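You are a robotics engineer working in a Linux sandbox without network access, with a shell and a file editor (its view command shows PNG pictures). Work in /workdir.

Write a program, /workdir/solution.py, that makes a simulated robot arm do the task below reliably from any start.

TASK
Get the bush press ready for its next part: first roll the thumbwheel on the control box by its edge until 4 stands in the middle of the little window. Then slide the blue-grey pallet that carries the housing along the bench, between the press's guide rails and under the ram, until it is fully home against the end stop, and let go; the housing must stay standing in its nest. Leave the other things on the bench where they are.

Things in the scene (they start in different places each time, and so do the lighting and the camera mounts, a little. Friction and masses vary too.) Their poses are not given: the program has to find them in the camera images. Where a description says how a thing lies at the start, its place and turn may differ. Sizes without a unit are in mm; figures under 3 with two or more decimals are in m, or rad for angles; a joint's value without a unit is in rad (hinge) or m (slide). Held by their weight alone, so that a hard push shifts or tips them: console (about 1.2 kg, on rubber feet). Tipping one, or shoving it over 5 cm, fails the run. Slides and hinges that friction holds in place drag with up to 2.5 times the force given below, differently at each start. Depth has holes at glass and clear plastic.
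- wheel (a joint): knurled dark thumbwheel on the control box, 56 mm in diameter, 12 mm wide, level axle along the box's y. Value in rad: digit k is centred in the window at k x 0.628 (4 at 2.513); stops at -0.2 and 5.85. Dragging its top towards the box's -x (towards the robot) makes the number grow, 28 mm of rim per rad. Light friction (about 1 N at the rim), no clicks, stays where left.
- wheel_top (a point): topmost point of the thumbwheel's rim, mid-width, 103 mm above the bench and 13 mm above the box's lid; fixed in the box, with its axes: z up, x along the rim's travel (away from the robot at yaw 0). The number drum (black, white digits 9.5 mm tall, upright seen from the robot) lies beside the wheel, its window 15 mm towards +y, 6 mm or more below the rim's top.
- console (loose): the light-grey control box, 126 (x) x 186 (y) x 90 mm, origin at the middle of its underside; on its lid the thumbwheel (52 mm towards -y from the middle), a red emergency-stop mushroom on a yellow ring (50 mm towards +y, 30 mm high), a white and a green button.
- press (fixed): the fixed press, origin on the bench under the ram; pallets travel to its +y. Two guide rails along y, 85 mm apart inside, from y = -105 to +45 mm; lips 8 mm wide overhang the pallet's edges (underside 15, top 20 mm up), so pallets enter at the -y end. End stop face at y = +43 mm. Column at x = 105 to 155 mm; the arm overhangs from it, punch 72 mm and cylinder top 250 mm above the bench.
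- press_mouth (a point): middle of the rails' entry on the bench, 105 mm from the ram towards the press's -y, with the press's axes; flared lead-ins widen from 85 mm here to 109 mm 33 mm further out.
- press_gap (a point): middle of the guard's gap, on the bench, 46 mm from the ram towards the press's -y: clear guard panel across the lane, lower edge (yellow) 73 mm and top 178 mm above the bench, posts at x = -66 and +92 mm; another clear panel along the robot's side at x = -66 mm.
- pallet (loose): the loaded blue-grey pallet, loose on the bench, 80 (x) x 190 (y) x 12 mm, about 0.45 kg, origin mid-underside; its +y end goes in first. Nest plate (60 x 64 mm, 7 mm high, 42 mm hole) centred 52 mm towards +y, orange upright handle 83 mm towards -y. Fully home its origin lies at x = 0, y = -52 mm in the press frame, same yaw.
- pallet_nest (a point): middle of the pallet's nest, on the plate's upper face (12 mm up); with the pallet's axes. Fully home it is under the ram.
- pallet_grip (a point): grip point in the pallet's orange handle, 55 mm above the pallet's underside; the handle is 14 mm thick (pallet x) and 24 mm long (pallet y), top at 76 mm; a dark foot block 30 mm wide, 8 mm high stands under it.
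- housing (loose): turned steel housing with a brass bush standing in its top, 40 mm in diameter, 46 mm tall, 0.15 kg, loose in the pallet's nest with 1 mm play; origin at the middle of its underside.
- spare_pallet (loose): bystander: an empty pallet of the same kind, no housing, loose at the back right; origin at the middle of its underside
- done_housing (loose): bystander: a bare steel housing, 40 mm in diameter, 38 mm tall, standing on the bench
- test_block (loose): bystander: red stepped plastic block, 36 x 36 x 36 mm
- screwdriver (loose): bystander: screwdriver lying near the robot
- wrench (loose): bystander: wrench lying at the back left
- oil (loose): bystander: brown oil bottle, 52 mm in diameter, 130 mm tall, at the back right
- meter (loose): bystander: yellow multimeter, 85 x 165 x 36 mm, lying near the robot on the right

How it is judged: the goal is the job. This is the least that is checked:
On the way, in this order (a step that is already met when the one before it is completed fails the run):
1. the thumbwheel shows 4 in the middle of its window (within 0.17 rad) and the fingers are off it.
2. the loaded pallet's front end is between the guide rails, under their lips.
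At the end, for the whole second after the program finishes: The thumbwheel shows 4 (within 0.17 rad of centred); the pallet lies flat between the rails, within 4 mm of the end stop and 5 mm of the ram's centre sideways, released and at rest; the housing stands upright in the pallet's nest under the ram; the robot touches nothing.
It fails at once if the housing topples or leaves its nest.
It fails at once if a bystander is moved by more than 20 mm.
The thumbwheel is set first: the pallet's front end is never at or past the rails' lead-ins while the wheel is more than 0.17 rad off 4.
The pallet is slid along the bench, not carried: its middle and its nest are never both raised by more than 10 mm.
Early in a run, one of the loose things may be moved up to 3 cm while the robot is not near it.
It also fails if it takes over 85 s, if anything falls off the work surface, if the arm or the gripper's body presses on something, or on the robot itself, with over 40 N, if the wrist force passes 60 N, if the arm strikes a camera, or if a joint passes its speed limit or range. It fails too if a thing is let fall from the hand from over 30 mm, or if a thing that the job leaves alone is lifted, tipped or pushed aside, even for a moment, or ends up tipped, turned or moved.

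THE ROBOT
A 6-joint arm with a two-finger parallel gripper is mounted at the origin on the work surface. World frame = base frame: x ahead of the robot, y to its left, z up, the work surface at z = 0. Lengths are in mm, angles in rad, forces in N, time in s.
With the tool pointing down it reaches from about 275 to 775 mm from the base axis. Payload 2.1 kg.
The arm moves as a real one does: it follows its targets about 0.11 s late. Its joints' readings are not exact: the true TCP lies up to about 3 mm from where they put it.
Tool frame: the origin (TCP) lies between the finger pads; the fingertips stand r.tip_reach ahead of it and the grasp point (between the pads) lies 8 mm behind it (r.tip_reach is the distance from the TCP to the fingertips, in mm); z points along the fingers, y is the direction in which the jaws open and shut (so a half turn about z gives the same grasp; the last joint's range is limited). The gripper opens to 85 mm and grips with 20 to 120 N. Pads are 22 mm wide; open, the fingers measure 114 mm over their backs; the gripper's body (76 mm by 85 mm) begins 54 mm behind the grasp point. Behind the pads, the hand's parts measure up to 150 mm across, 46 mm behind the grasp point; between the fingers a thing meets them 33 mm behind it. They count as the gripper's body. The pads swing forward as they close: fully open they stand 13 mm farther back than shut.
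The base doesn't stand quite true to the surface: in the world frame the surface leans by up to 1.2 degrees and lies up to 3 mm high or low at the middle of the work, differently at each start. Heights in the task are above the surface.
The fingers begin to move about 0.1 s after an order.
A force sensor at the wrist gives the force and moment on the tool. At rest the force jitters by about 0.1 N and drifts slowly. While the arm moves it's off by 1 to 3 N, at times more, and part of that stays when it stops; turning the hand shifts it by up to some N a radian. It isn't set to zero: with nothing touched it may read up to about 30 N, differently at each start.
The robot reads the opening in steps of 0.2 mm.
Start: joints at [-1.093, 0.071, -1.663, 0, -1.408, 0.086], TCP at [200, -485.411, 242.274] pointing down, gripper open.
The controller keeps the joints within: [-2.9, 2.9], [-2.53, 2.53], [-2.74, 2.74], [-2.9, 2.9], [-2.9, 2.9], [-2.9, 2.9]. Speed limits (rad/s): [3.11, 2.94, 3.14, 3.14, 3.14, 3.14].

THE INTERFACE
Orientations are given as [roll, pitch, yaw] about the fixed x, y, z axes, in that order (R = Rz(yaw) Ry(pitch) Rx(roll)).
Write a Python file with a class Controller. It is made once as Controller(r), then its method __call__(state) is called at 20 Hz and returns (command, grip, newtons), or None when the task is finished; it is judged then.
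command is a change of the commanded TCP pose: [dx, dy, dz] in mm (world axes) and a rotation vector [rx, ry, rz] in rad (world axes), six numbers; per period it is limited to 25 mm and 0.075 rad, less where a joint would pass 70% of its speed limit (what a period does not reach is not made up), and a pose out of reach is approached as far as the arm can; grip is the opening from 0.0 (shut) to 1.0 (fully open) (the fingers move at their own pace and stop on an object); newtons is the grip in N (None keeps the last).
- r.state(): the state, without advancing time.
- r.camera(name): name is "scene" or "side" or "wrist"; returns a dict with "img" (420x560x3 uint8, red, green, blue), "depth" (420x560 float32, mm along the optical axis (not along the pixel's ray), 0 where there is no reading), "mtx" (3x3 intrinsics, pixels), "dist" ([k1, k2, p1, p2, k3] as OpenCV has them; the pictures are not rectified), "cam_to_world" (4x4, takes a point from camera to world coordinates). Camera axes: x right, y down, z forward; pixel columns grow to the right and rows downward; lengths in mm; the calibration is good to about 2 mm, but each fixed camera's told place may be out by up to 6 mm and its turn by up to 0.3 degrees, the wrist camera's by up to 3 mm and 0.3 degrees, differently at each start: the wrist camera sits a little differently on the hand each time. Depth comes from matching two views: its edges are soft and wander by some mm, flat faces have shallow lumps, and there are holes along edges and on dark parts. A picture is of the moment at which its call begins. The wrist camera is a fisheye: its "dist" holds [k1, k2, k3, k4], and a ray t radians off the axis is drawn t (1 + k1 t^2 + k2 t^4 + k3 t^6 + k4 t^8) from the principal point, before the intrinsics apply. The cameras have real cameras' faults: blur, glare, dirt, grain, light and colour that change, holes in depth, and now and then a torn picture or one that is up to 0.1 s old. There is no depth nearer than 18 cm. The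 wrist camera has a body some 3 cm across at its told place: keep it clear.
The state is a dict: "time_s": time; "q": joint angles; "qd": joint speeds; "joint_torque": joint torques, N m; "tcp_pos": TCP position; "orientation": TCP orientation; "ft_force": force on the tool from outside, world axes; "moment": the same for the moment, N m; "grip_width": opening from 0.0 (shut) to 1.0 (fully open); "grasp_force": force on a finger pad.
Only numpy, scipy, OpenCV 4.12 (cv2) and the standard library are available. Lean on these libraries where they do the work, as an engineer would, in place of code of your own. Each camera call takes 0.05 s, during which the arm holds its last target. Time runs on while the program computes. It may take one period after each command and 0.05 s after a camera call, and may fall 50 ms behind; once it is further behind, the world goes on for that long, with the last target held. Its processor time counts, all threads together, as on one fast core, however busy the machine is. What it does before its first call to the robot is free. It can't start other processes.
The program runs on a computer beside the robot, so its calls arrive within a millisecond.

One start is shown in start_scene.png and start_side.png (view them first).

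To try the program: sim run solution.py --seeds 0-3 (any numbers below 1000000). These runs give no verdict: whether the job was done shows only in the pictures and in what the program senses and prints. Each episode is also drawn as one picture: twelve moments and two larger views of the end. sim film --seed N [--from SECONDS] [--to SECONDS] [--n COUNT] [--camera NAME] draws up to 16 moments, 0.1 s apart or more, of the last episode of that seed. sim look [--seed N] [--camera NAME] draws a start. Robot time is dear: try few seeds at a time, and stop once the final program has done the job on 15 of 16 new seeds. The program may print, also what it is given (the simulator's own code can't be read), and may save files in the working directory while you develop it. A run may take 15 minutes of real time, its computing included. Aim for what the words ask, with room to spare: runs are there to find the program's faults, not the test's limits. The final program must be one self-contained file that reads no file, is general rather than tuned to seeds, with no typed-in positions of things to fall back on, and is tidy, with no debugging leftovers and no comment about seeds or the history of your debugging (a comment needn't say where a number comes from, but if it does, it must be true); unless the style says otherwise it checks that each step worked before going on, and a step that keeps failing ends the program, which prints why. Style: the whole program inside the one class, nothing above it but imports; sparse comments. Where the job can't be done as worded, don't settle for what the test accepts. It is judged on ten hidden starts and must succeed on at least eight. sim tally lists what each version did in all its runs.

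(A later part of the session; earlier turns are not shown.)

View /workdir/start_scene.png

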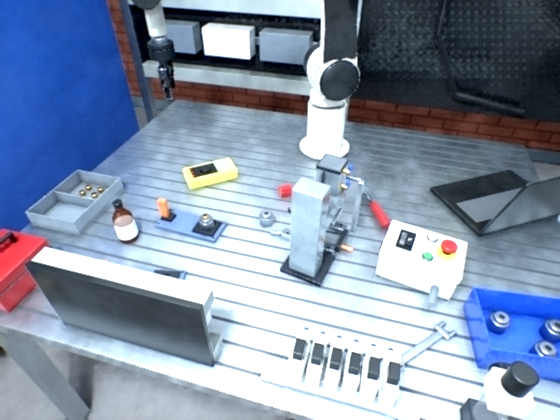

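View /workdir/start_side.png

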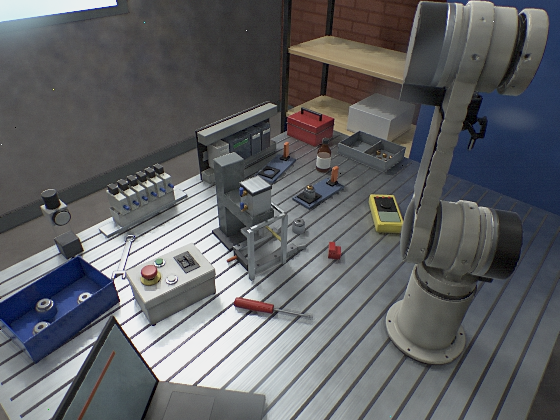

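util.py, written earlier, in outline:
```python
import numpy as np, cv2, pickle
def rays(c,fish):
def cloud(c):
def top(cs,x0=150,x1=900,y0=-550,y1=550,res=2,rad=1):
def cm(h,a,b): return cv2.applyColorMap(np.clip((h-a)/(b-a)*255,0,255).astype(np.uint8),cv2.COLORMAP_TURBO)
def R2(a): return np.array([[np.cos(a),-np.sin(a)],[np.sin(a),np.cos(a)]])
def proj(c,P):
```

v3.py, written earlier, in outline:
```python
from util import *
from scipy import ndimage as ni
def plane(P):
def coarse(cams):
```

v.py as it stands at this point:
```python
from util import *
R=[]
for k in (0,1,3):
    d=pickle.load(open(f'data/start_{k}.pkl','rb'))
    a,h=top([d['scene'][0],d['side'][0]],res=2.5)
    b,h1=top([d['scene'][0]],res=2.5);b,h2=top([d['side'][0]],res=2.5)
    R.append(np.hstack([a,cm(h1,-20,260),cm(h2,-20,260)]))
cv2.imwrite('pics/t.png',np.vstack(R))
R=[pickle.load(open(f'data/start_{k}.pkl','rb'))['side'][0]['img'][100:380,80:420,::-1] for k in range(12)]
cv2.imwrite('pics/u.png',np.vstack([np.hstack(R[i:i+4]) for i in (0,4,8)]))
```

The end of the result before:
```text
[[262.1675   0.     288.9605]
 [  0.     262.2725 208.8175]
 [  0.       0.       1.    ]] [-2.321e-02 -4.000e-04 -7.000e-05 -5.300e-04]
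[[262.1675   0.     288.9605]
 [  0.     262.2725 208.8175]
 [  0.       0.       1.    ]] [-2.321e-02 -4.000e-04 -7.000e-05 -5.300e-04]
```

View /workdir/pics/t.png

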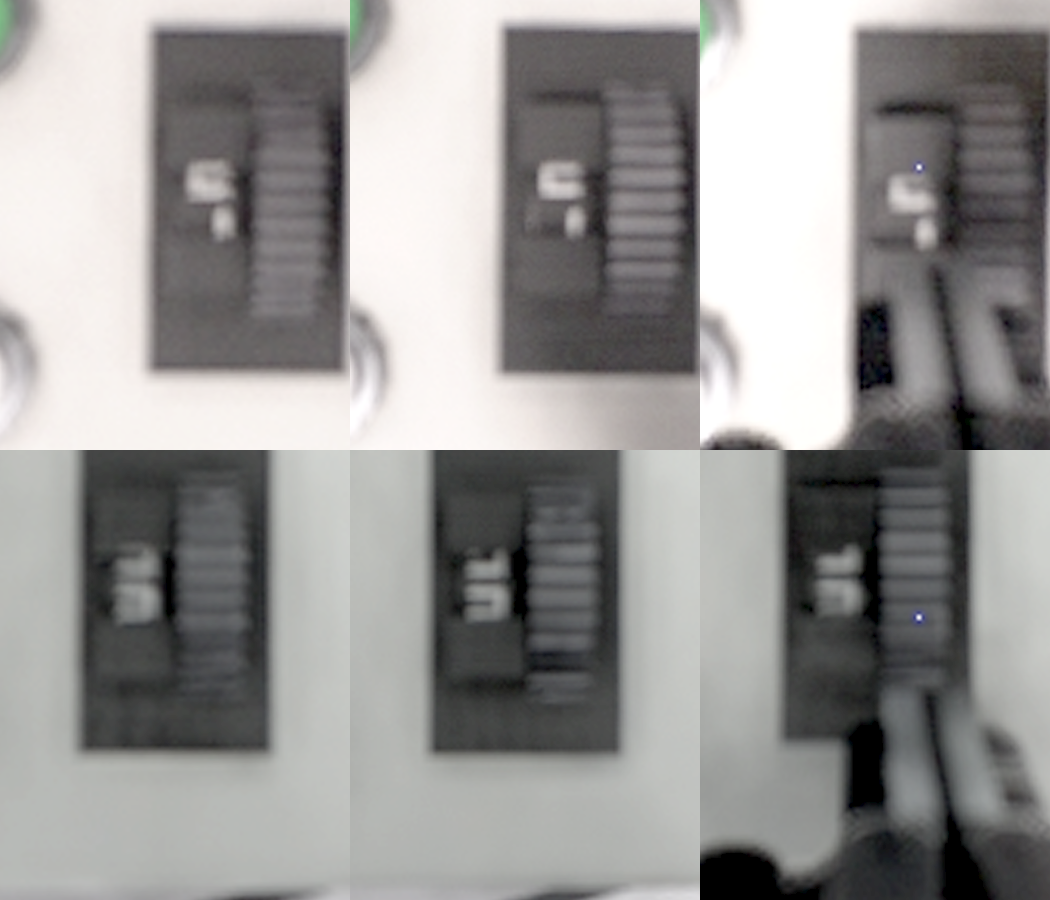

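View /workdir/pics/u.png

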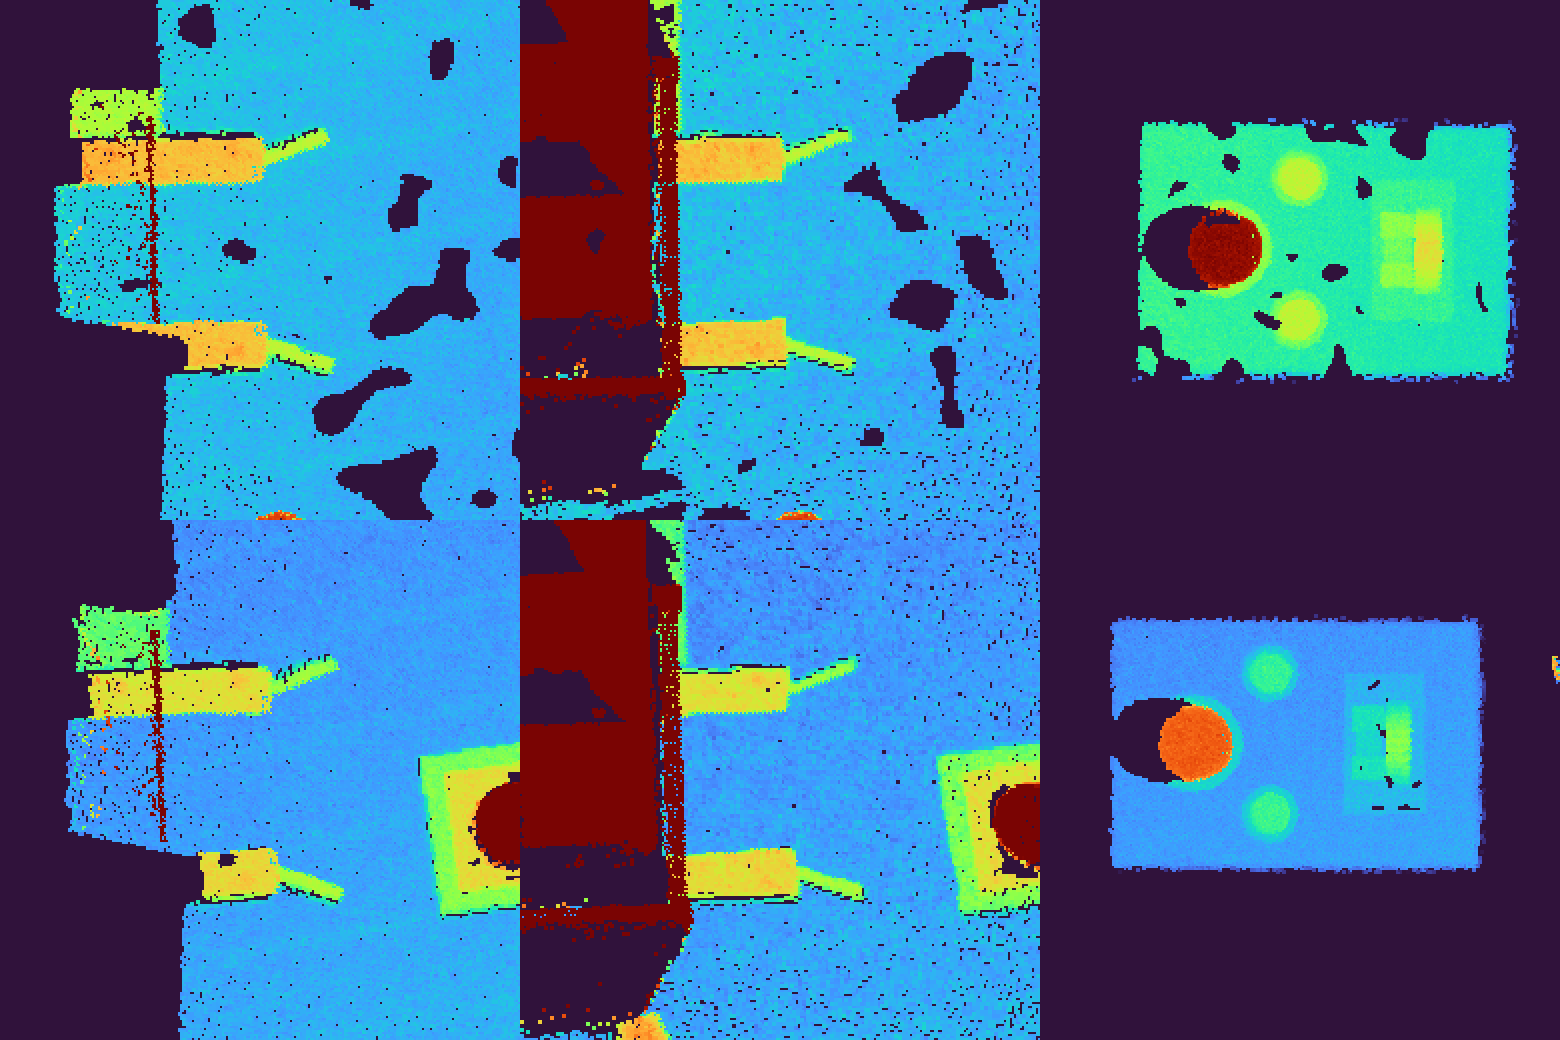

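```bash
cd /workdir; cat > v6.py <<'E'
from util import *
from v3 import plane
from scipy import ndimage as ni
for k in (0,1):
    D=pickle.load(open(f'data/ex_{k}.pkl','rb'));wh,t,A,py=D['c']
    c=D['c1'][0];P,ok=cloud(c);P=P[ok];p=plane(P);H=P[:,2]-P[:,:2]@p[:2]-p[2]
    zb=np.r_[wh,1]@p
    for n in ('c1','c2','c3'):
        g=ortho(D[n][0],wh,t,zb+92,60,60,.25).mean(2)
        th=(np.percentile(g,5)+np.percentile(g,70))/2
        l,_=ni.label(g<th);q=np.argwhere(l==l[240,200]).astype(np.float32)
        r=cv2.minAreaRect(q);print(n,np.array(r[0])/4,np.array(r[1])/4,r[2])
        if n=='c1':
            o=wh+R2(t)@(60-np.array(r[0])/4);a=t+np.radians((r[2]+45)%90-45)
    Q=(P[:,:2]-o)@R2(a)
    m=abs(Q[:,0])<3;print('y',[(y,round(float(np.median(H[m&(abs(Q[:,1]-y)<.8)])),1)) for y in np.arange(-24,25,2).tolist()])
    m=abs(Q[:,0]-12)<2;print('y',[(y,round(float(np.median(H[m&(abs(Q[:,1]-y)<.8)])),1)) for y in np.arange(-24,25,2).tolist()])
    for yy in (-7,8):
        m=abs(Q[:,1]-yy)<3;print('x',[(y,round(float(np.median(H[m&(abs(Q[:,0]-y)<.8)])),1)) for y in np.arange(-38,39,2).tolist()])
R=[]
for k in (0,1):
    D=pickle.load(open(f'data/ex_{k}.pkl','rb'));wh,t,A,py=D['c'];r=[]
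    for ns,o,a,lo,hi in ((('pr3','c1','c3'),A+R2(py)@[40,0],py,0,270),(('pal2',),A+R2(py)@[0,-330],py,-5,80)):
        h=np.full((400,400),-50.)
        for n in ns:
            P,ok=cloud(D[n][0]);P=P[ok];Q=(P[:,:2]-o)@R2(a)
            i=(200-Q).astype(int);m=((i>=0)&(i<400)).all(1);np.maximum.at(h,(i[m,0],i[m,1]),P[m,2])
        h=np.where(h==-50,cv2.dilate(h,np.ones((2,2))),h)
        r.append(cv2.resize(cm(h,lo,hi),None,fx=1.5,fy=1.5,interpolation=0))
    R.append(np.hstack(r))
cv2.imwrite('pics/u.png',np.vstack(R))
E
python3 v6.py 2>&1 | grep -v -i warn
```

View /workdir/pics/u.png

```text
c1 [54.99999237 66.87499237] [69.49998474 40.24999237] 0.0
c2 [68.   83.25] [95.5 73. ] 0.0
c3 [69.375 59.875] [119.75 100.75] 90.0
y [(-24, 90.7), (-22, 90.6), (-20, 92.0), (-18, 92.5), (-16, 92.7), (-14, 94.3), (-12, 102.6), (-10, 103.0), (-8, 103.2), (-6, 103.8), (-4, 103.6), (-2, 103.2), (0, 92.7), (2, 95.1), (4, 95.5), (6, 94.9), (8, 95.1), (10, 95.4), (12, 95.3), (14, 95.6), (16, 92.9), (18, 92.1), (20, 92.3), (22, 90.1), (24, 90.1)]
y [(-24, 90.1), (-22, 90.4), (-20, 91.6), (-18, 92.5), (-16, 92.0), (-14, 92.9), (-12, 100.1), (-10, 100.3), (-8, 101.0), (-6, 100.6), (-4, 100.6), (-2, 100.6), (0, 96.4), (2, 96.8), (4, 97.2), (6, 96.7), (8, 96.3), (10, 96.4), (12, 96.7), (14, 97.1), (16, 93.6), (18, 92.0), (20, 92.1), (22, 90.7), (24, 90.2)]
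x [(-38, 91.0), (-36, 90.6), (-34, 92.2), (-32, 92.2), (-30, 92.3), (-28, 92.3), (-26, 92.5), (-24, 92.4), (-22, 92.7), (-20, 95.8), (-18, 97.8), (-16, 98.9), (-14, 99.7), (-12, 100.2), (-10, 101.5), (-8, 101.8), (-6, 102.7), (-4, 103.3), (-2, 103.0), (0, 103.5), (2, 103.3), (4, 103.4), (6, 102.3), (8, 102.5), (10, 101.2), (12, 100.7), (14, 99.2), (16, 98.8), (18, 96.8), (20, 95.3), (22, 92.7), (24, 91.9), (26, 92.3), (28, 92.5), (30, 92.8), (32, 92.4), (34, 92.2), (36, 90.5), (38, 90.4)]
x [(-38, 90.4), (-36, 90.4), (-34, 92.6), (-32, 92.4), (-30, 92.3), (-28, 92.0), (-26, 92.3), (-24, 92.1), (-22, 92.4), (-20, 92.7), (-18, 94.8), (-16, 96.5), (-14, 96.8), (-12, 96.5), (-10, 96.5), (-8, 96.8), (-6, 95.1), (-4, 95.1), (-2, 94.7), (0, 95.1), (2, 95.4), (4, 95.3), (6, 95.7), (8, 96.3), (10, 96.6), (12, 96.7), (14, 96.9), (16, 96.9), (18, 96.1), (20, 92.9), (22, 92.5), (24, 92.6), (26, 92.4), (28, 92.6), (30, 92.6), (32, 92.8), (34, 91.8), (36, 90.5), (38, 90.8)]
c1 [42.24999237 51.87499619] [68.99998474 39.74999237] -0.0
c2 [42.37499237 51.99999619] [69.74998474 39.99999237] -0.0
c3 [63.49999237 59.87499237] [112.49998474 119.74998474] 0.0
y [(-24, 90.6), (-22, 89.5), (-20, 91.8), (-18, 91.8), (-16, 91.9), (-14, 94.3), (-12, 102.7), (-10, 103.2), (-8, 103.4), (-6, 103.2), (-4, 102.9), (-2, 103.0), (0, 92.2), (2, 94.9), (4, 95.2), (6, 95.4), (8, 95.3), (10, 94.7), (12, 94.9), (14, 94.1), (16, 92.3), (18, 92.7), (20, 90.7), (22, 89.9), (24, 90.0)]
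y [(-24, 90.2), (-22, 90.1), (-20, 91.9), (-18, 92.3), (-16, 91.9), (-14, 94.0), (-12, 100.4), (-10, 101.4), (-8, 100.3), (-6, 101.0), (-4, 100.6), (-2, 100.4), (0, 96.7), (2, 96.2), (4, 97.1), (6, 96.3), (8, 96.5), (10, 95.9), (12, 96.8), (14, 96.5), (16, 92.7), (18, 92.4), (20, 90.7), (22, 90.7), (24, 90.4)]
x [(-38, 90.0), (-36, 90.2), (-34, 91.7), (-32, 92.0), (-30, 92.0), (-28, 91.9), (-26, 92.0), (-24, 92.6), (-22, 92.5), (-20, 93.6), (-18, 96.7), (-16, 97.2), (-14, 98.8), (-12, 99.5), (-10, 101.3), (-8, 101.4), (-6, 102.5), (-4, 102.2), (-2, 103.0), (0, 103.0), (2, 103.7), (4, 102.9), (6, 103.0), (8, 102.0), (10, 101.7), (12, 100.7), (14, 100.1), (16, 98.3), (18, 96.9), (20, 94.6), (22, 93.5), (24, 92.3), (26, 92.2), (28, 91.9), (30, 91.9), (32, 91.9), (34, 92.3), (36, 91.1), (38, 90.6)]
x [(-38, 90.8), (-36, 90.6), (-34, 91.5), (-32, 92.1), (-30, 92.4), (-28, 92.4), (-26, 92.4), (-24, 92.1), (-22, 92.1), (-20, 91.2), (-18, 95.1), (-16, 96.3), (-14, 96.4), (-12, 95.9), (-10, 95.5), (-8, 96.6), (-6, 95.6), (-4, 94.7), (-2, 94.9), (0, 94.9), (2, 95.2), (4, 95.1), (6, 94.5), (8, 96.1), (10, 96.5), (12, 95.9), (14, 95.9), (16, 96.9), (18, 96.1), (20, 94.4), (22, 91.8), (24, 92.3), (26, 91.6), (28, 92.0), (30, 92.5), (32, 92.4), (34, 92.1), (36, 90.9), (38, 90.4)]
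```

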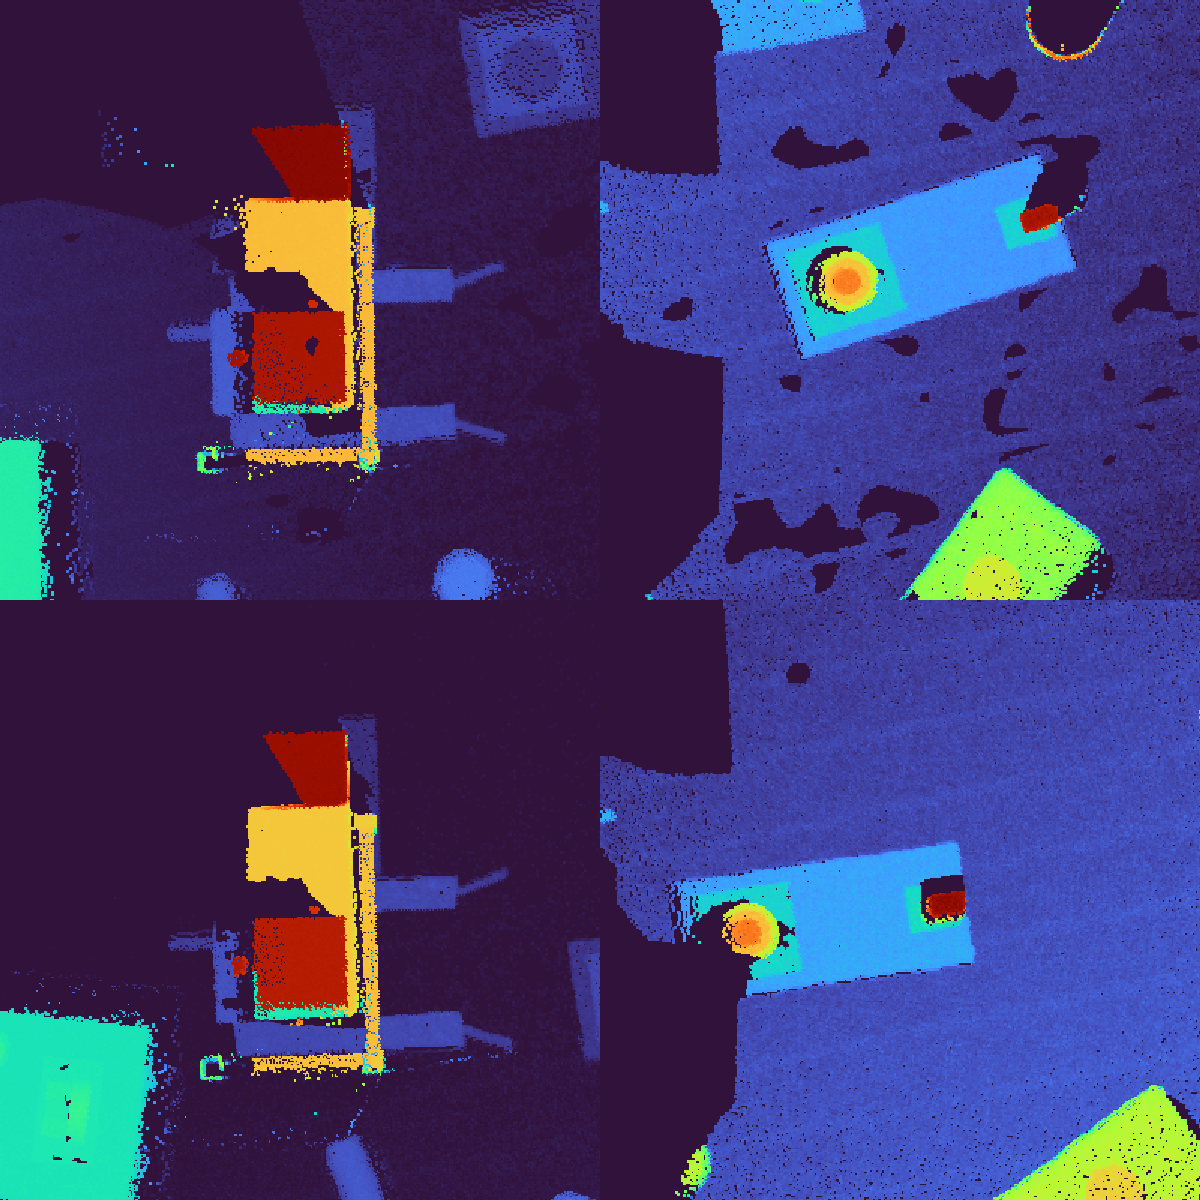

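```bash
cd /workdir; cat > base.py <<'E'
import cv2
import numpy as np
from scipy import ndimage, optimize
from scipy.spatial.transform import Rotation


class Controller:
    """Works in a bench frame (z = 0 on the surface); poses on it are (x, y, yaw)."""

    DT = 0.05

    def __init__(self, r):
        self.r = r
        self.rays = {}
        self.lean, self.origin = Rotation.identity(), np.zeros(3)
        self.grip, self.newtons = 1.0, 60.0
        self.steps = self.job()

    def __call__(self, state):
        self.state = state
        try:
            return next(self.steps), self.grip, self.newtons
        except StopIteration:
            return None
        except RuntimeError as why:
            print("Stopped:", why)
            return None

    # ---- geometry

    @staticmethod
    def turn(a):
        return np.array([[np.cos(a), -np.sin(a)], [np.sin(a), np.cos(a)]])

    def place(self, pose, xy):
        return np.asarray(xy) @ self.turn(pose[2]).T + pose[:2]

    def local(self, pose, xy):
        return (np.asarray(xy) - pose[:2]) @ self.turn(pose[2])

    @staticmethod
    def down(yaw):
        return Rotation.from_euler("xyz", [np.pi, 0, yaw])

    @staticmethod
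    def fit_plane(points):
        basis = np.c_[points[:, :2], np.ones(len(points))]
        plane = np.array([0, 0, np.median(points[:, 2])])
        for band in (15, 8, 5, 3, 3):
            near = abs(points[:, 2] - basis @ plane) < band
            plane = np.linalg.lstsq(basis[near], points[near, 2], rcond=None)[0]
        return plane

    def bench_plane(self, points):
        x, y, z = points.T
        return self.fit_plane(points[(abs(z) < 25) & (x > 200) & (x < 800) & (abs(y) < 480)][::5])

    # ---- sensing

    def tcp(self):
        return self.lean.inv().apply(self.state["tcp_pos"] - self.origin)

    def force(self):
        return self.lean.inv().apply(self.state["ft_force"]) - self.tare

    def shoot(self, name):
        shot = dict(self.r.camera(name), name=name)
        shot["dist"] = np.asarray(shot["dist"], float)
        return shot

    def camera_pose(self, shot):
        back = self.lean.inv().as_matrix()
        return back @ shot["cam_to_world"][:3, :3], back @ (shot["cam_to_world"][:3, 3] - self.origin)

    def cloud(self, shot):
        name, depth = shot["name"], shot["depth"]
        if name not in self.rays:
            pixels = np.indices(depth.shape)[::-1].reshape(2, -1).T[:, None].astype(float, order="C")
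            model = cv2.fisheye if name == "wrist" else cv2
            flat = model.undistortPoints(pixels, shot["mtx"], shot["dist"]).reshape(*depth.shape, 2)
            self.rays[name] = np.dstack([flat, np.ones(depth.shape)])
        seen = (depth > 0) & (abs(self.rays[name]).max(2) < 2.5)
        rotation, eye = self.camera_pose(shot)
        return (self.rays[name][seen] * depth[seen, None]) @ rotation.T + eye, shot["img"][seen]

    def sample(self, shot, pose, x, y, z):
        """Wrist picture's brightness at a grid of points given in the frame of pose."""
        x, y, z = np.broadcast_arrays(x, y, z)
        rotation, eye = self.camera_pose(shot)
        rays = (np.dstack([self.place(pose, np.dstack([x, y])), z]) - eye) @ rotation
        pixels = cv2.fisheye.distortPoints((rays[..., :2] / rays[..., 2:]).reshape(-1, 1, 2), shot["mtx"], shot["dist"])
        grey = cv2.cvtColor(shot["img"], cv2.COLOR_RGB2GRAY).astype(np.float32)
        return cv2.remap(grey, pixels.reshape(*x.shape, 2).astype(np.float32), None, cv2.INTER_CUBIC)

    @staticmethod
    def blobs(xy, least_width):
        """Connected patches of a set of points, as (centre, short side, long side, long side's heading)."""
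        corner, cell = np.array([150, -700]), 3
        grid = np.histogramdd((xy - corner) / cell, (260, 460), ((0, 260), (0, 460)))[0] > 0
        grid = cv2.morphologyEx(grid.astype(np.uint8), cv2.MORPH_CLOSE, np.ones((3, 3), np.uint8))
        grid = cv2.morphologyEx(grid, cv2.MORPH_OPEN, cv2.getStructuringElement(cv2.MORPH_ELLIPSE, (least_width // cell | 1,) * 2))
        found = []
        for outline in cv2.findContours(grid, cv2.RETR_EXTERNAL, cv2.CHAIN_APPROX_SIMPLE)[0]:
            centre, (a, b), degrees = cv2.minAreaRect(((outline[:, 0, ::-1] + 0.5) * cell + corner).astype(np.float32))
            found.append((np.array(centre), min(a, b), max(a, b), np.radians(degrees + 90 * (b > a))))
        return found

    # ---- motion

    def aim(self, position, orientation=None):
        orientation = self.orientation if orientation is None else orientation
        command = self.lean.apply([position - self.position, (orientation * self.orientation.inv()).as_rotvec()])
        self.position, self.orientation = np.array(position, float), orientation
        return command.ravel()

    def wait(self, seconds):
        for _ in range(round(seconds / self.DT)):
            yield np.zeros(6)

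    def move(self, xy, z, yaw=None, speed=300):
        start, shift = self.position, np.r_[xy, z] - self.position
        first, swing = self.yaw, 0 if yaw is None else yaw - self.yaw
        count = int(max(1.5 * np.linalg.norm(shift) / speed, 1.5 * abs(swing) / 1.3, 0.3) / self.DT) + 1
        for u in np.linspace(0, 1, count + 1)[1:]:
            u = u * u * (3 - 2 * u)
            self.yaw = first + swing * u
            yield self.aim(start + shift * u, self.down(self.yaw))

    def zero_force(self):
        self.tare, readings = np.zeros(3), []
        for _ in range(3):
            yield np.zeros(6)
            readings.append(self.force())
        self.tare = np.mean(readings, 0)

    def survey(self):
        shots = [self.shoot(name) for name in ("scene", "side", "wrist")]
        planes = np.array([self.bench_plane(self.cloud(shot)[0]) for shot in shots])
        a, b, c = planes.mean(0)
        self.lean, self.origin = Rotation.from_rotvec([b, -a, 0]), np.array([0, 0, c])
        clouds = [self.level(self.cloud(shot)[0]) for shot in shots[:2]]
        return np.concatenate(clouds)

    def level(self, points):
        plane = self.bench_plane(points)
        points[:, 2] -= points[:, :2] @ plane[:2] + plane[2]
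        return points

    def rough_console(self, points):
        z = points[:, 2]
        boxes = self.blobs(points[(z > 82) & (z < 125), :2], 45)
        centre, short, long, heading = min(boxes, key=lambda b: abs(b[1] - 130) + abs(b[2] - 190))
        pose = np.r_[centre, heading % np.pi - np.pi / 2]
        return np.r_[self.place(pose, [0, -52]), pose[2]]

    def find_wheel(self, shot, rough):
        points, _ = self.cloud(shot)
        x, y = self.local(rough, points[:, :2]).T
        lid = points[(abs(x) < 60) & (abs(y - 50) < 90) & (abs(points[:, 2] - 90) < 15)]
        floor = np.r_[rough[:2], 1] @ self.fit_plane(lid) - 90
        span = np.arange(-80, 80, 0.5)
        grey = self.sample(shot, rough, span[:, None], span, floor + 92)
        low, high = np.percentile(grey[80:-80, 80:-80], (10, 85))
        dark = cv2.morphologyEx((grey < (low + high) / 2).astype(np.uint8), cv2.MORPH_OPEN, np.ones((5, 5), np.uint8))
        best = None
        for outline in cv2.findContours(dark, cv2.RETR_LIST, cv2.CHAIN_APPROX_SIMPLE)[0]:
            centre, (a, b), degrees = cv2.minAreaRect(span[outline[:, 0, ::-1]].astype(np.float32))
            if abs(max(a, b) - 70) < 5 and abs(min(a, b) - 40) < 5:
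                pose = np.r_[self.place(rough, centre), rough[2] + np.radians((degrees + 45) % 90 - 45)]
                return np.r_[self.place(pose, [0, -7]), pose[2]], floor
        raise RuntimeError("no bezel")
E
cat base.py > ex2.py; cat >> ex2.py <<'E'

    def job(s):
        import pickle,os
        pts=s.survey()
        s.position=s.tcp();s.orientation=s.lean.inv()*Rotation.from_euler('xyz',s.state['orientation']);s.yaw=s.state['orientation'][2]
        w=s.rough_console(pts)
        yield from s.move(s.position[:2],330)
        yield from s.move([480,-100],330,0)
        yield from s.move(s.place(w,[0,-20]),330,w[2]+np.pi/2)
        yield from s.move(s.place(w,[0,0]),210)
        yield from s.wait(.4)
        sh=s.shoot('wrist');D=dict(first=sh,lean=s.lean,origin=s.origin,shots=[])
        w,fl=s.find_wheel(sh,w);print(w,fl);D['w']=w;D['fl']=fl
        s.grip=0
        z=fl+114+6
        yield from s.move(w[:2],z+10,w[2]+np.pi/2)
        try:
          for k,sg in enumerate([-1]*3+[1]*11):
            yield from s.move(s.place(w,[-sg*-8,0]),z,speed=60)
            yield from s.wait(.2)
            yield from s.zero_force()
            D['shots'].append((k,'hover',s.shoot('wrist'),s.local(w,s.tcp()[:2])))
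            L=[]
            while s.force()[2]<2 and s.position[2]>fl+108:
                yield s.aim(s.position-[0,0,.25]);L.append((s.position[2]-fl,s.tcp()[2]-fl,s.force()[2]))
            for i in range(8):
                yield s.aim(s.position+[0,0,np.clip((s.force()[2]-7)*.02,-.2,.2)]);L.append((s.position[2]-fl,s.tcp()[2]-fl,s.force()[2]))
            if k<2:print(np.round(L[-14:],2).tolist())
            z=s.position[2]+3;L=[]
            for i in range(24):
                d=s.turn(w[2])@[-sg*(i<20)*.8,0]
                yield s.aim(s.position+[*d,np.clip((s.force()[2]-7)*.02,-.2,.2)]);f=s.force()
                L.append((s.local(w,s.tcp()[:2])[0],s.position[2]-fl,(f[:2]@s.turn(w[2]))[0],f[2]))
                if i%6==5:D['shots'].append((k,'drag',s.shoot('wrist'),s.local(w,s.tcp()[:2])))
            print(k,round(s.state['time_s'],1),np.round(L[::2],1).tolist() if k in (0,1,4,5) else np.round(np.array(L)[:,2:].mean(0),1))
            yield from s.move(s.position[:2],z,speed=60)
            if abs(np.array(L)[:,2]).max()>7: print('stop');break
        finally:
            i=0
            while os.path.exists(f'data/sw_{i}.pkl'): i+=1
            pickle.dump(D,open(f'data/sw_{i}.pkl','wb'))
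E
sim run ex2.py --seeds 0
cat > v7.py <<'E'
from base import *
import pickle,sys
D=pickle.load(open(f'data/sw_{sys.argv[1]}.pkl','rb'))
c=Controller.__new__(Controller);c.lean=D['lean'];c.origin=D['origin']
R=[]
for k,n,sh,x in D['shots']:
    g=c.sample(sh,D['w'],np.arange(12,-12,-.2)[:,None],np.arange(25,5,-.2),D['fl']+95)
    g=np.clip((g-g.min())/(g.max()-g.min())*255,0,255).astype(np.uint8);cv2.putText(g,f'{k}{n[0]}',(0,12),0,.4,255);R.append(g)
while len(R)%15:R.append(R[0]*0)
im=np.vstack([np.hstack(R[i:i+15]) for i in range(0,len(R),15)])
im=np.vstack([np.dstack([im]*3),np.hstack([D['first']['img'][:,:500],D['shots'][0][2]['img'][:,:500],D['shots'][3][2]['img'][:,:500]])[...,::-1]])
cv2.imwrite('pics/t.png',im)
E
python3 v7.py 0
```

View /workdir/pics/t.png

```text
seed 0: ran (11.23 s, 0.23 s of it while the program computed)
  peaks (forces smoothed over 0.04 s; joint_speed as a share of its limit): {'wrist_N': 35.78, 'joint_speed': 0.41}
  printed:
    [545.06323044 302.87143787  -0.91359741] 1.5427319541802405
    [[119.75, 123.12, 0.09], [119.5, 123.12, 0.25], [119.25, 123.1, 0.59], [119.0, 123.06, 2.49], [118.91, 123.02, 3.68], [118.84, 123.0, 4.26], [118.79, 122.99, 4.59], [118.74, 122.97, 5.09], [118.7, 122.96, 5.36], [118.67, 122.96, 5.4], [118.64, 122.95, 5.85], [118.61, 122.95, 6.08]]
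    0 9.6 [[-6.4, 118.6, -0.6, 6.0], [-6.2, 118.6, -5.6, 6.7], [-5.8, 118.6, -10.6, 9.2], [-5.3, 118.7, -17.1, 9.7], [-5.1, 118.8, -20.8, 9.6], [-4.4, 118.9, -23.8, 9.9], [-2.1, 119.0, -20.5, 5.5], [-1.0, 118.9, -21.1, 4.1], [0.5, 118.8, -21.1, 4.5], [2.7, 118.7, -21.2, 5.0], [3.8, 118.6, -21.3, 5.1], [4.5, 118.5, -21.2, 5.3]]
    stop
seed 0 drawn, picture: /workdir/pics/film_15_0.png
1 run
```

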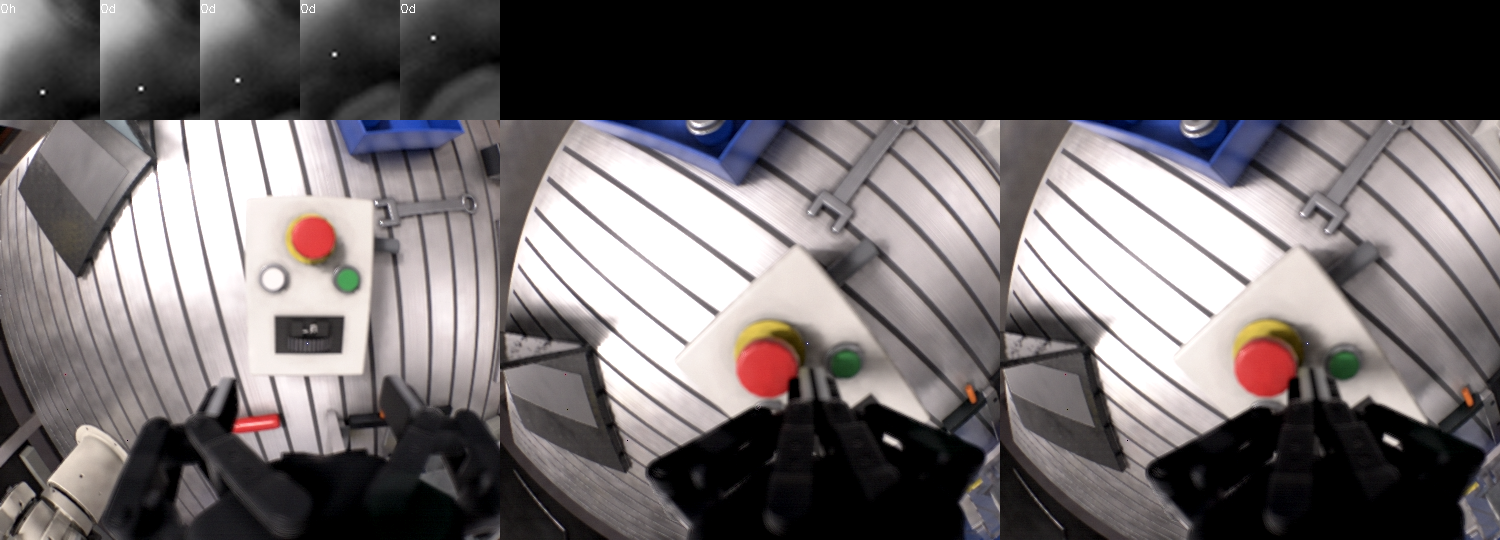

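```bash
cd /workdir; python3 - <<'E'
s=open('base.py').read()
s=s.replace('''        grey = cv2.cvtColor(shot["img"], cv2.COLOR_RGB2GRAY).astype(np.float32)
''','''        grey = shot["img"].mean(2, dtype=np.float32)
''')
a=s.index('        best = None\n');b=s.index('        raise RuntimeError("no bezel")')
s=s[:a]+'''        for outline in cv2.findContours(dark, cv2.RETR_LIST, cv2.CHAIN_APPROX_SIMPLE)[0]:
            outline = span[outline[:, 0, ::-1]].astype(np.float32)
            centre, (a, b), degrees = cv2.minAreaRect(outline)
            twist = np.radians((degrees + 90 * (b > a) + 90) % 180 - 90)
            if abs(max(a, b) - 70) < 5 and abs(min(a, b) - 40) < 5 and abs(twist) < 0.3 and cv2.contourArea(outline) > 0.88 * a * b:
                pose = np.r_[self.place(rough, centre), rough[2] + twist]
                return np.r_[self.place(pose, [0, -7]), pose[2]], floor
'''+s[b:]
open('base.py','w').write(s)
e=open('ex2.py').read()
open('ex2.py','w').write(s+e[e.index('\n    def job(s)'):])
E
sim run ex2.py --seeds 0; python3 v7.py 1
```

View /workdir/pics/t.png

```text
seed 0: ran (19.13 s, 0.23 s of it while the program computed)
  peaks (forces smoothed over 0.04 s; joint_speed as a share of its limit): {'wrist_N': 17.2, 'joint_speed': 0.21}
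  printed:
    [ 5.13897997e+02  2.31873724e+02 -1.97395497e-01] 1.5427319541802405
    [[113.75, 114.47, 0.31], [113.5, 114.23, 0.14], [113.25, 113.97, 0.01], [113.0, 113.72, -0.22], [112.75, 113.47, 0.04], [112.5, 113.31, 3.4], [112.43, 113.26, 4.69], [112.38, 113.22, 5.72], [112.36, 113.18, 6.61], [112.35, 113.18, 6.82], [112.34, 113.18, 7.14], [112.35, 113.17, 7.17], [112.35, 113.17, 7.06], [112.35, 113.17, 7.1]]
    0 10.5 [[-7.8, 112.4, -1.5, 7.3], [-7.3, 112.4, -3.1, 11.9], [-5.7, 112.6, -2.4, 11.0], [-3.4, 112.8, -1.9, 10.6], [-2.4, 112.9, -2.2, 8.4], [-0.9, 112.9, -2.4, 8.2], [1.3, 113.0, -2.2, 9.0], [2.3, 113.1, -2.6, 7.0], [3.8, 113.0, -2.4, 7.2], [6.0, 113.0, -2.1, 7.6], [7.1, 113.1, -1.7, 5.3], [7.8, 113.0, -1.4, 6.8]]
    [[113.85, 114.6, -0.09], [113.6, 114.33, -0.32], [113.35, 114.07, -0.13], [113.1, 113.82, -0.35], [112.85, 113.57, -0.17], [112.6, 113.36, 2.01], [112.5, 113.27, 3.87], [112.44, 113.24, 4.96], [112.4, 113.2, 5.89], [112.38, 113.18, 6.46], [112.37, 113.18, 6.61], [112.36, 113.17, 6.69], [112.35, 113.17, 6.7], [112.35, 113.17, 6.99]]
    1 14.0 [[-7.8, 112.3, -1.6, 6.9], [-7.3, 112.4, -3.3, 11.6], [-5.6, 112.6, -2.7, 11.3], [-3.4, 112.7, -2.1, 11.2], [-2.4, 112.9, -2.4, 8.7], [-0.9, 113.0, -2.3, 8.1], [1.3, 113.0, -2.3, 8.7], [2.3, 113.1, -3.1, 6.9], [3.8, 113.0, -2.5, 7.2], [6.1, 113.0, -1.8, 7.6], [7.1, 113.0, -2.2, 5.4], [7.9, 113.0, -1.7, 7.0]]
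    2 17.5 [-7.6  9.4]
    stop
seed 0 drawn, picture: /workdir/pics/film_16_0.png
1 run
```

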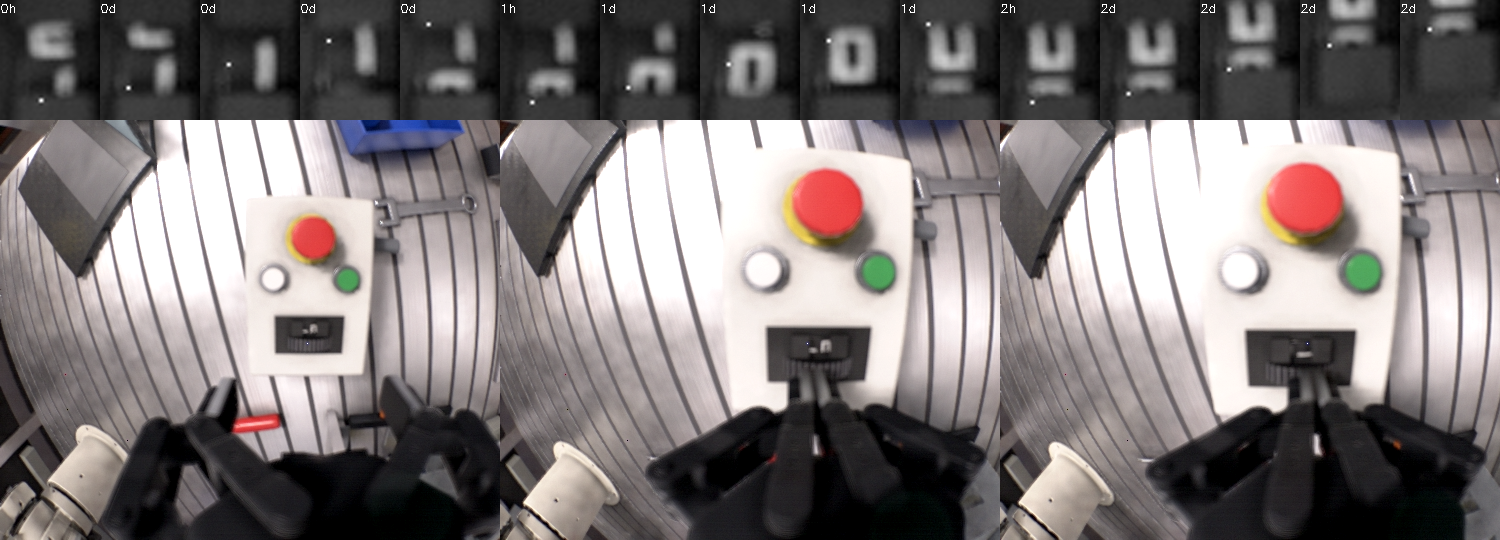

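```bash
cd /workdir; sed -i 's/enumerate(\[-1\]\*3+\[1\]\*11)/enumerate([1]*9)/; s/                if i%6==5:D/                if abs(L[-1][2])>6: break\n                if i%5==4:D/; s/max()>7: print/max()>6: print/; s/if k<2:print/if k<0:print/' ex2.py; sim run ex2.py --seeds 0; python3 v7.py 2
```

View /workdir/pics/t.png

```text
seed 0: stopped at 39.33 s: the program stopped with an error, or used up its computing time (39.33 s, 0.23 s of it while the program computed)
  peaks (forces smoothed over 0.04 s; joint_speed as a share of its limit): {'wrist_N': 12.38, 'joint_speed': 0.21}
  printed:
    Traceback (most recent call last):
      File "/workdir/ex2.py", line 22, in __call__
        return next(self.steps), self.grip, self.newtons
               ~~~~^^^^^^^^^^^^
      File "/workdir/ex2.py", line 214, in job
        pickle.dump(D,open(f'data/sw_{i}.pkl','wb'))
        ~~~~~~~~~~~^^^^^^^^^^^^^^^^^^^^^^^^^^^^^^^^^
    OSError: [Errno 27] File too large
    [ 5.13897997e+02  2.31873724e+02 -1.97395497e-01] 1.5427319541802405
    0 10.6 [[8.2, 112.1, -1.2, 7.3], [8.0, 112.2, 2.8, 12.2], [6.9, 112.4, 3.7, 10.3], [4.9, 112.5, 3.2, 9.4], [3.6, 112.6, 3.1, 9.9], [1.3, 112.7, 2.9, 7.8], [0.2, 112.7, 2.6, 9.1], [-1.3, 112.8, 2.7, 7.7], [-3.3, 112.8, 2.9, 7.3], [-4.6, 112.9, 3.0, 7.9], [-6.8, 112.9, 2.6, 5.8], [-7.2, 112.8, 2.5, 6.2]]
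    1 14.2 [[8.3, 111.9, -1.1, 7.9], [8.1, 112.0, 2.3, 11.9], [7.0, 112.2, 3.7, 10.3], [5.0, 112.3, 2.9, 9.5], [3.7, 112.4, 2.7, 9.5], [1.4, 112.5, 2.0, 7.7], [0.3, 112.5, 2.4, 8.7], [-1.2, 112.6, 2.5, 7.9], [-3.2, 112.6, 2.8, 7.4], [-4.5, 112.6, 2.6, 7.7], [-6.7, 112.6, 2.0, 6.0], [-7.1, 112.6, 2.3, 6.2]]
    2 17.7 [2.5 8.5]
    3 21.3 [2.6 8.5]
    4 24.8 [[8.4, 111.8, -0.7, 7.7], [8.1, 111.9, 3.4, 12.0], [7.0, 112.0, 2.9, 10.9], [5.0, 112.2, 3.2, 9.7], [3.6, 112.3, 3.0, 9.6], [1.3, 112.4, 2.7, 7.3], [0.3, 112.4, 2.8, 9.1], [-1.3, 112.5, 3.1, 8.3], [-3.2, 112.5, 2.9, 7.8], [-4.5, 112.6, 2.5, 8.2], [-6.8, 112.6, 1.8, 6.1], [-7.1, 112.6, 1.7, 6.2]]
    5 28.4 [[8.4, 111.7, -1.2, 7.8], [8.1, 111.8, 2.5, 12.1], [7.1, 112.0, 3.4, 10.1], [5.1, 112.1, 2.9, 9.4], [3.7, 112.2, 2.5, 10.5], [1.4, 112.3, 2.2, 7.9], [0.4, 112.4, 2.5, 9.0], [-1.2, 112.4, 2.0, 8.0], [-3.1, 112.4, 2.1, 7.5], [-4.4, 112.5, 2.9, 8.1], [-6.7, 112.5, 2.0, 5.5], [-7.0, 112.5, 2.2, 6.1]]
    6 31.9 [2.4 8.6]
    7 35.5 [2.8 8.5]
    8 39.0 [2.6 8.5]
seed 0 drawn, picture: /workdir/pics/film_17_0.png
1 run
Traceback (most recent call last):
  File "/workdir/v7.py", line 3, in <module>
    D=pickle.load(open(f'data/sw_{sys.argv[1]}.pkl','rb'))
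_pickle.UnpicklingError: pickle data was truncated
```

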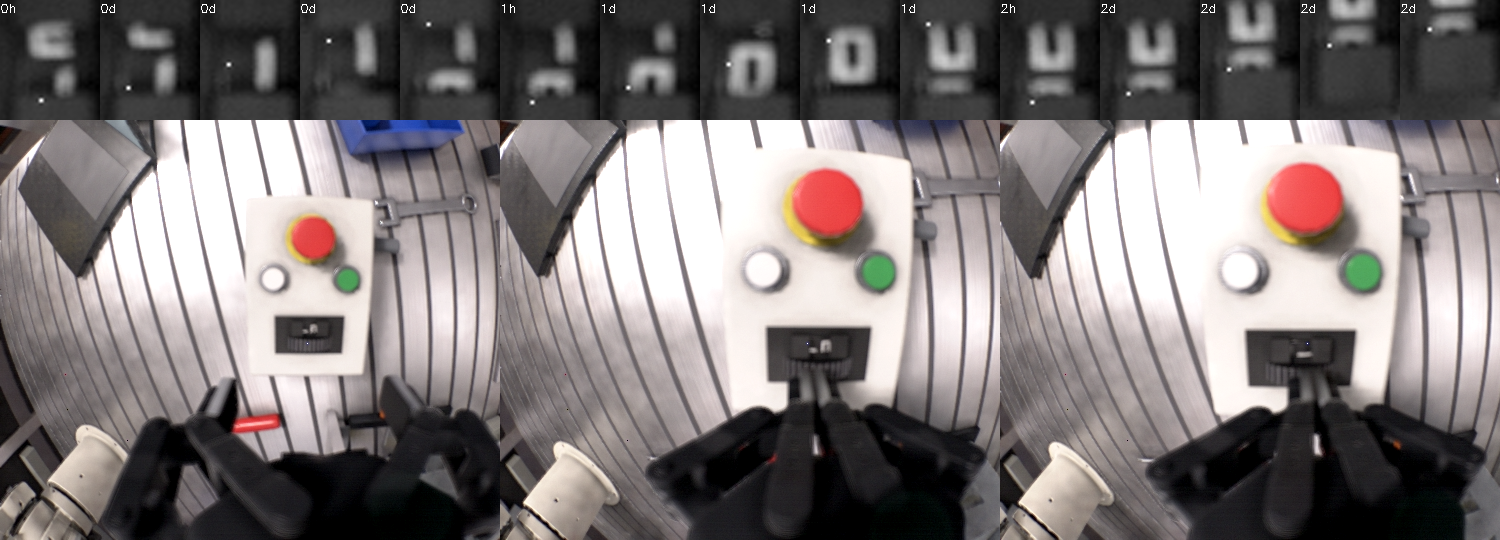

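```bash
cd /workdir; ls -la data/sw_2.pkl; python3 - <<'E'
import pickle,numpy as np
u=pickle._Unpickler(open('data/sw_2.pkl','rb'))
try:u.load()
except Exception as e:print(repr(e))
S=[v for v in u.memo.values() if isinstance(v,tuple) and len(v)==4 and isinstance(v[1],str) and v[1] in('hover','drag')]
print(len(S),S[-1][:2])
D=pickle.load(open('data/sw_1.pkl','rb'));D['shots']=S
pickle.dump(D,open('data/sw_3.pkl','wb'))
E
python3 v7.py 3
```

View /workdir/pics/t.png

```text
-rw-r--r-- 1 agent agent 67108864 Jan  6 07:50 data/sw_2.pkl
EOFError()
39 (7, 'drag')
```

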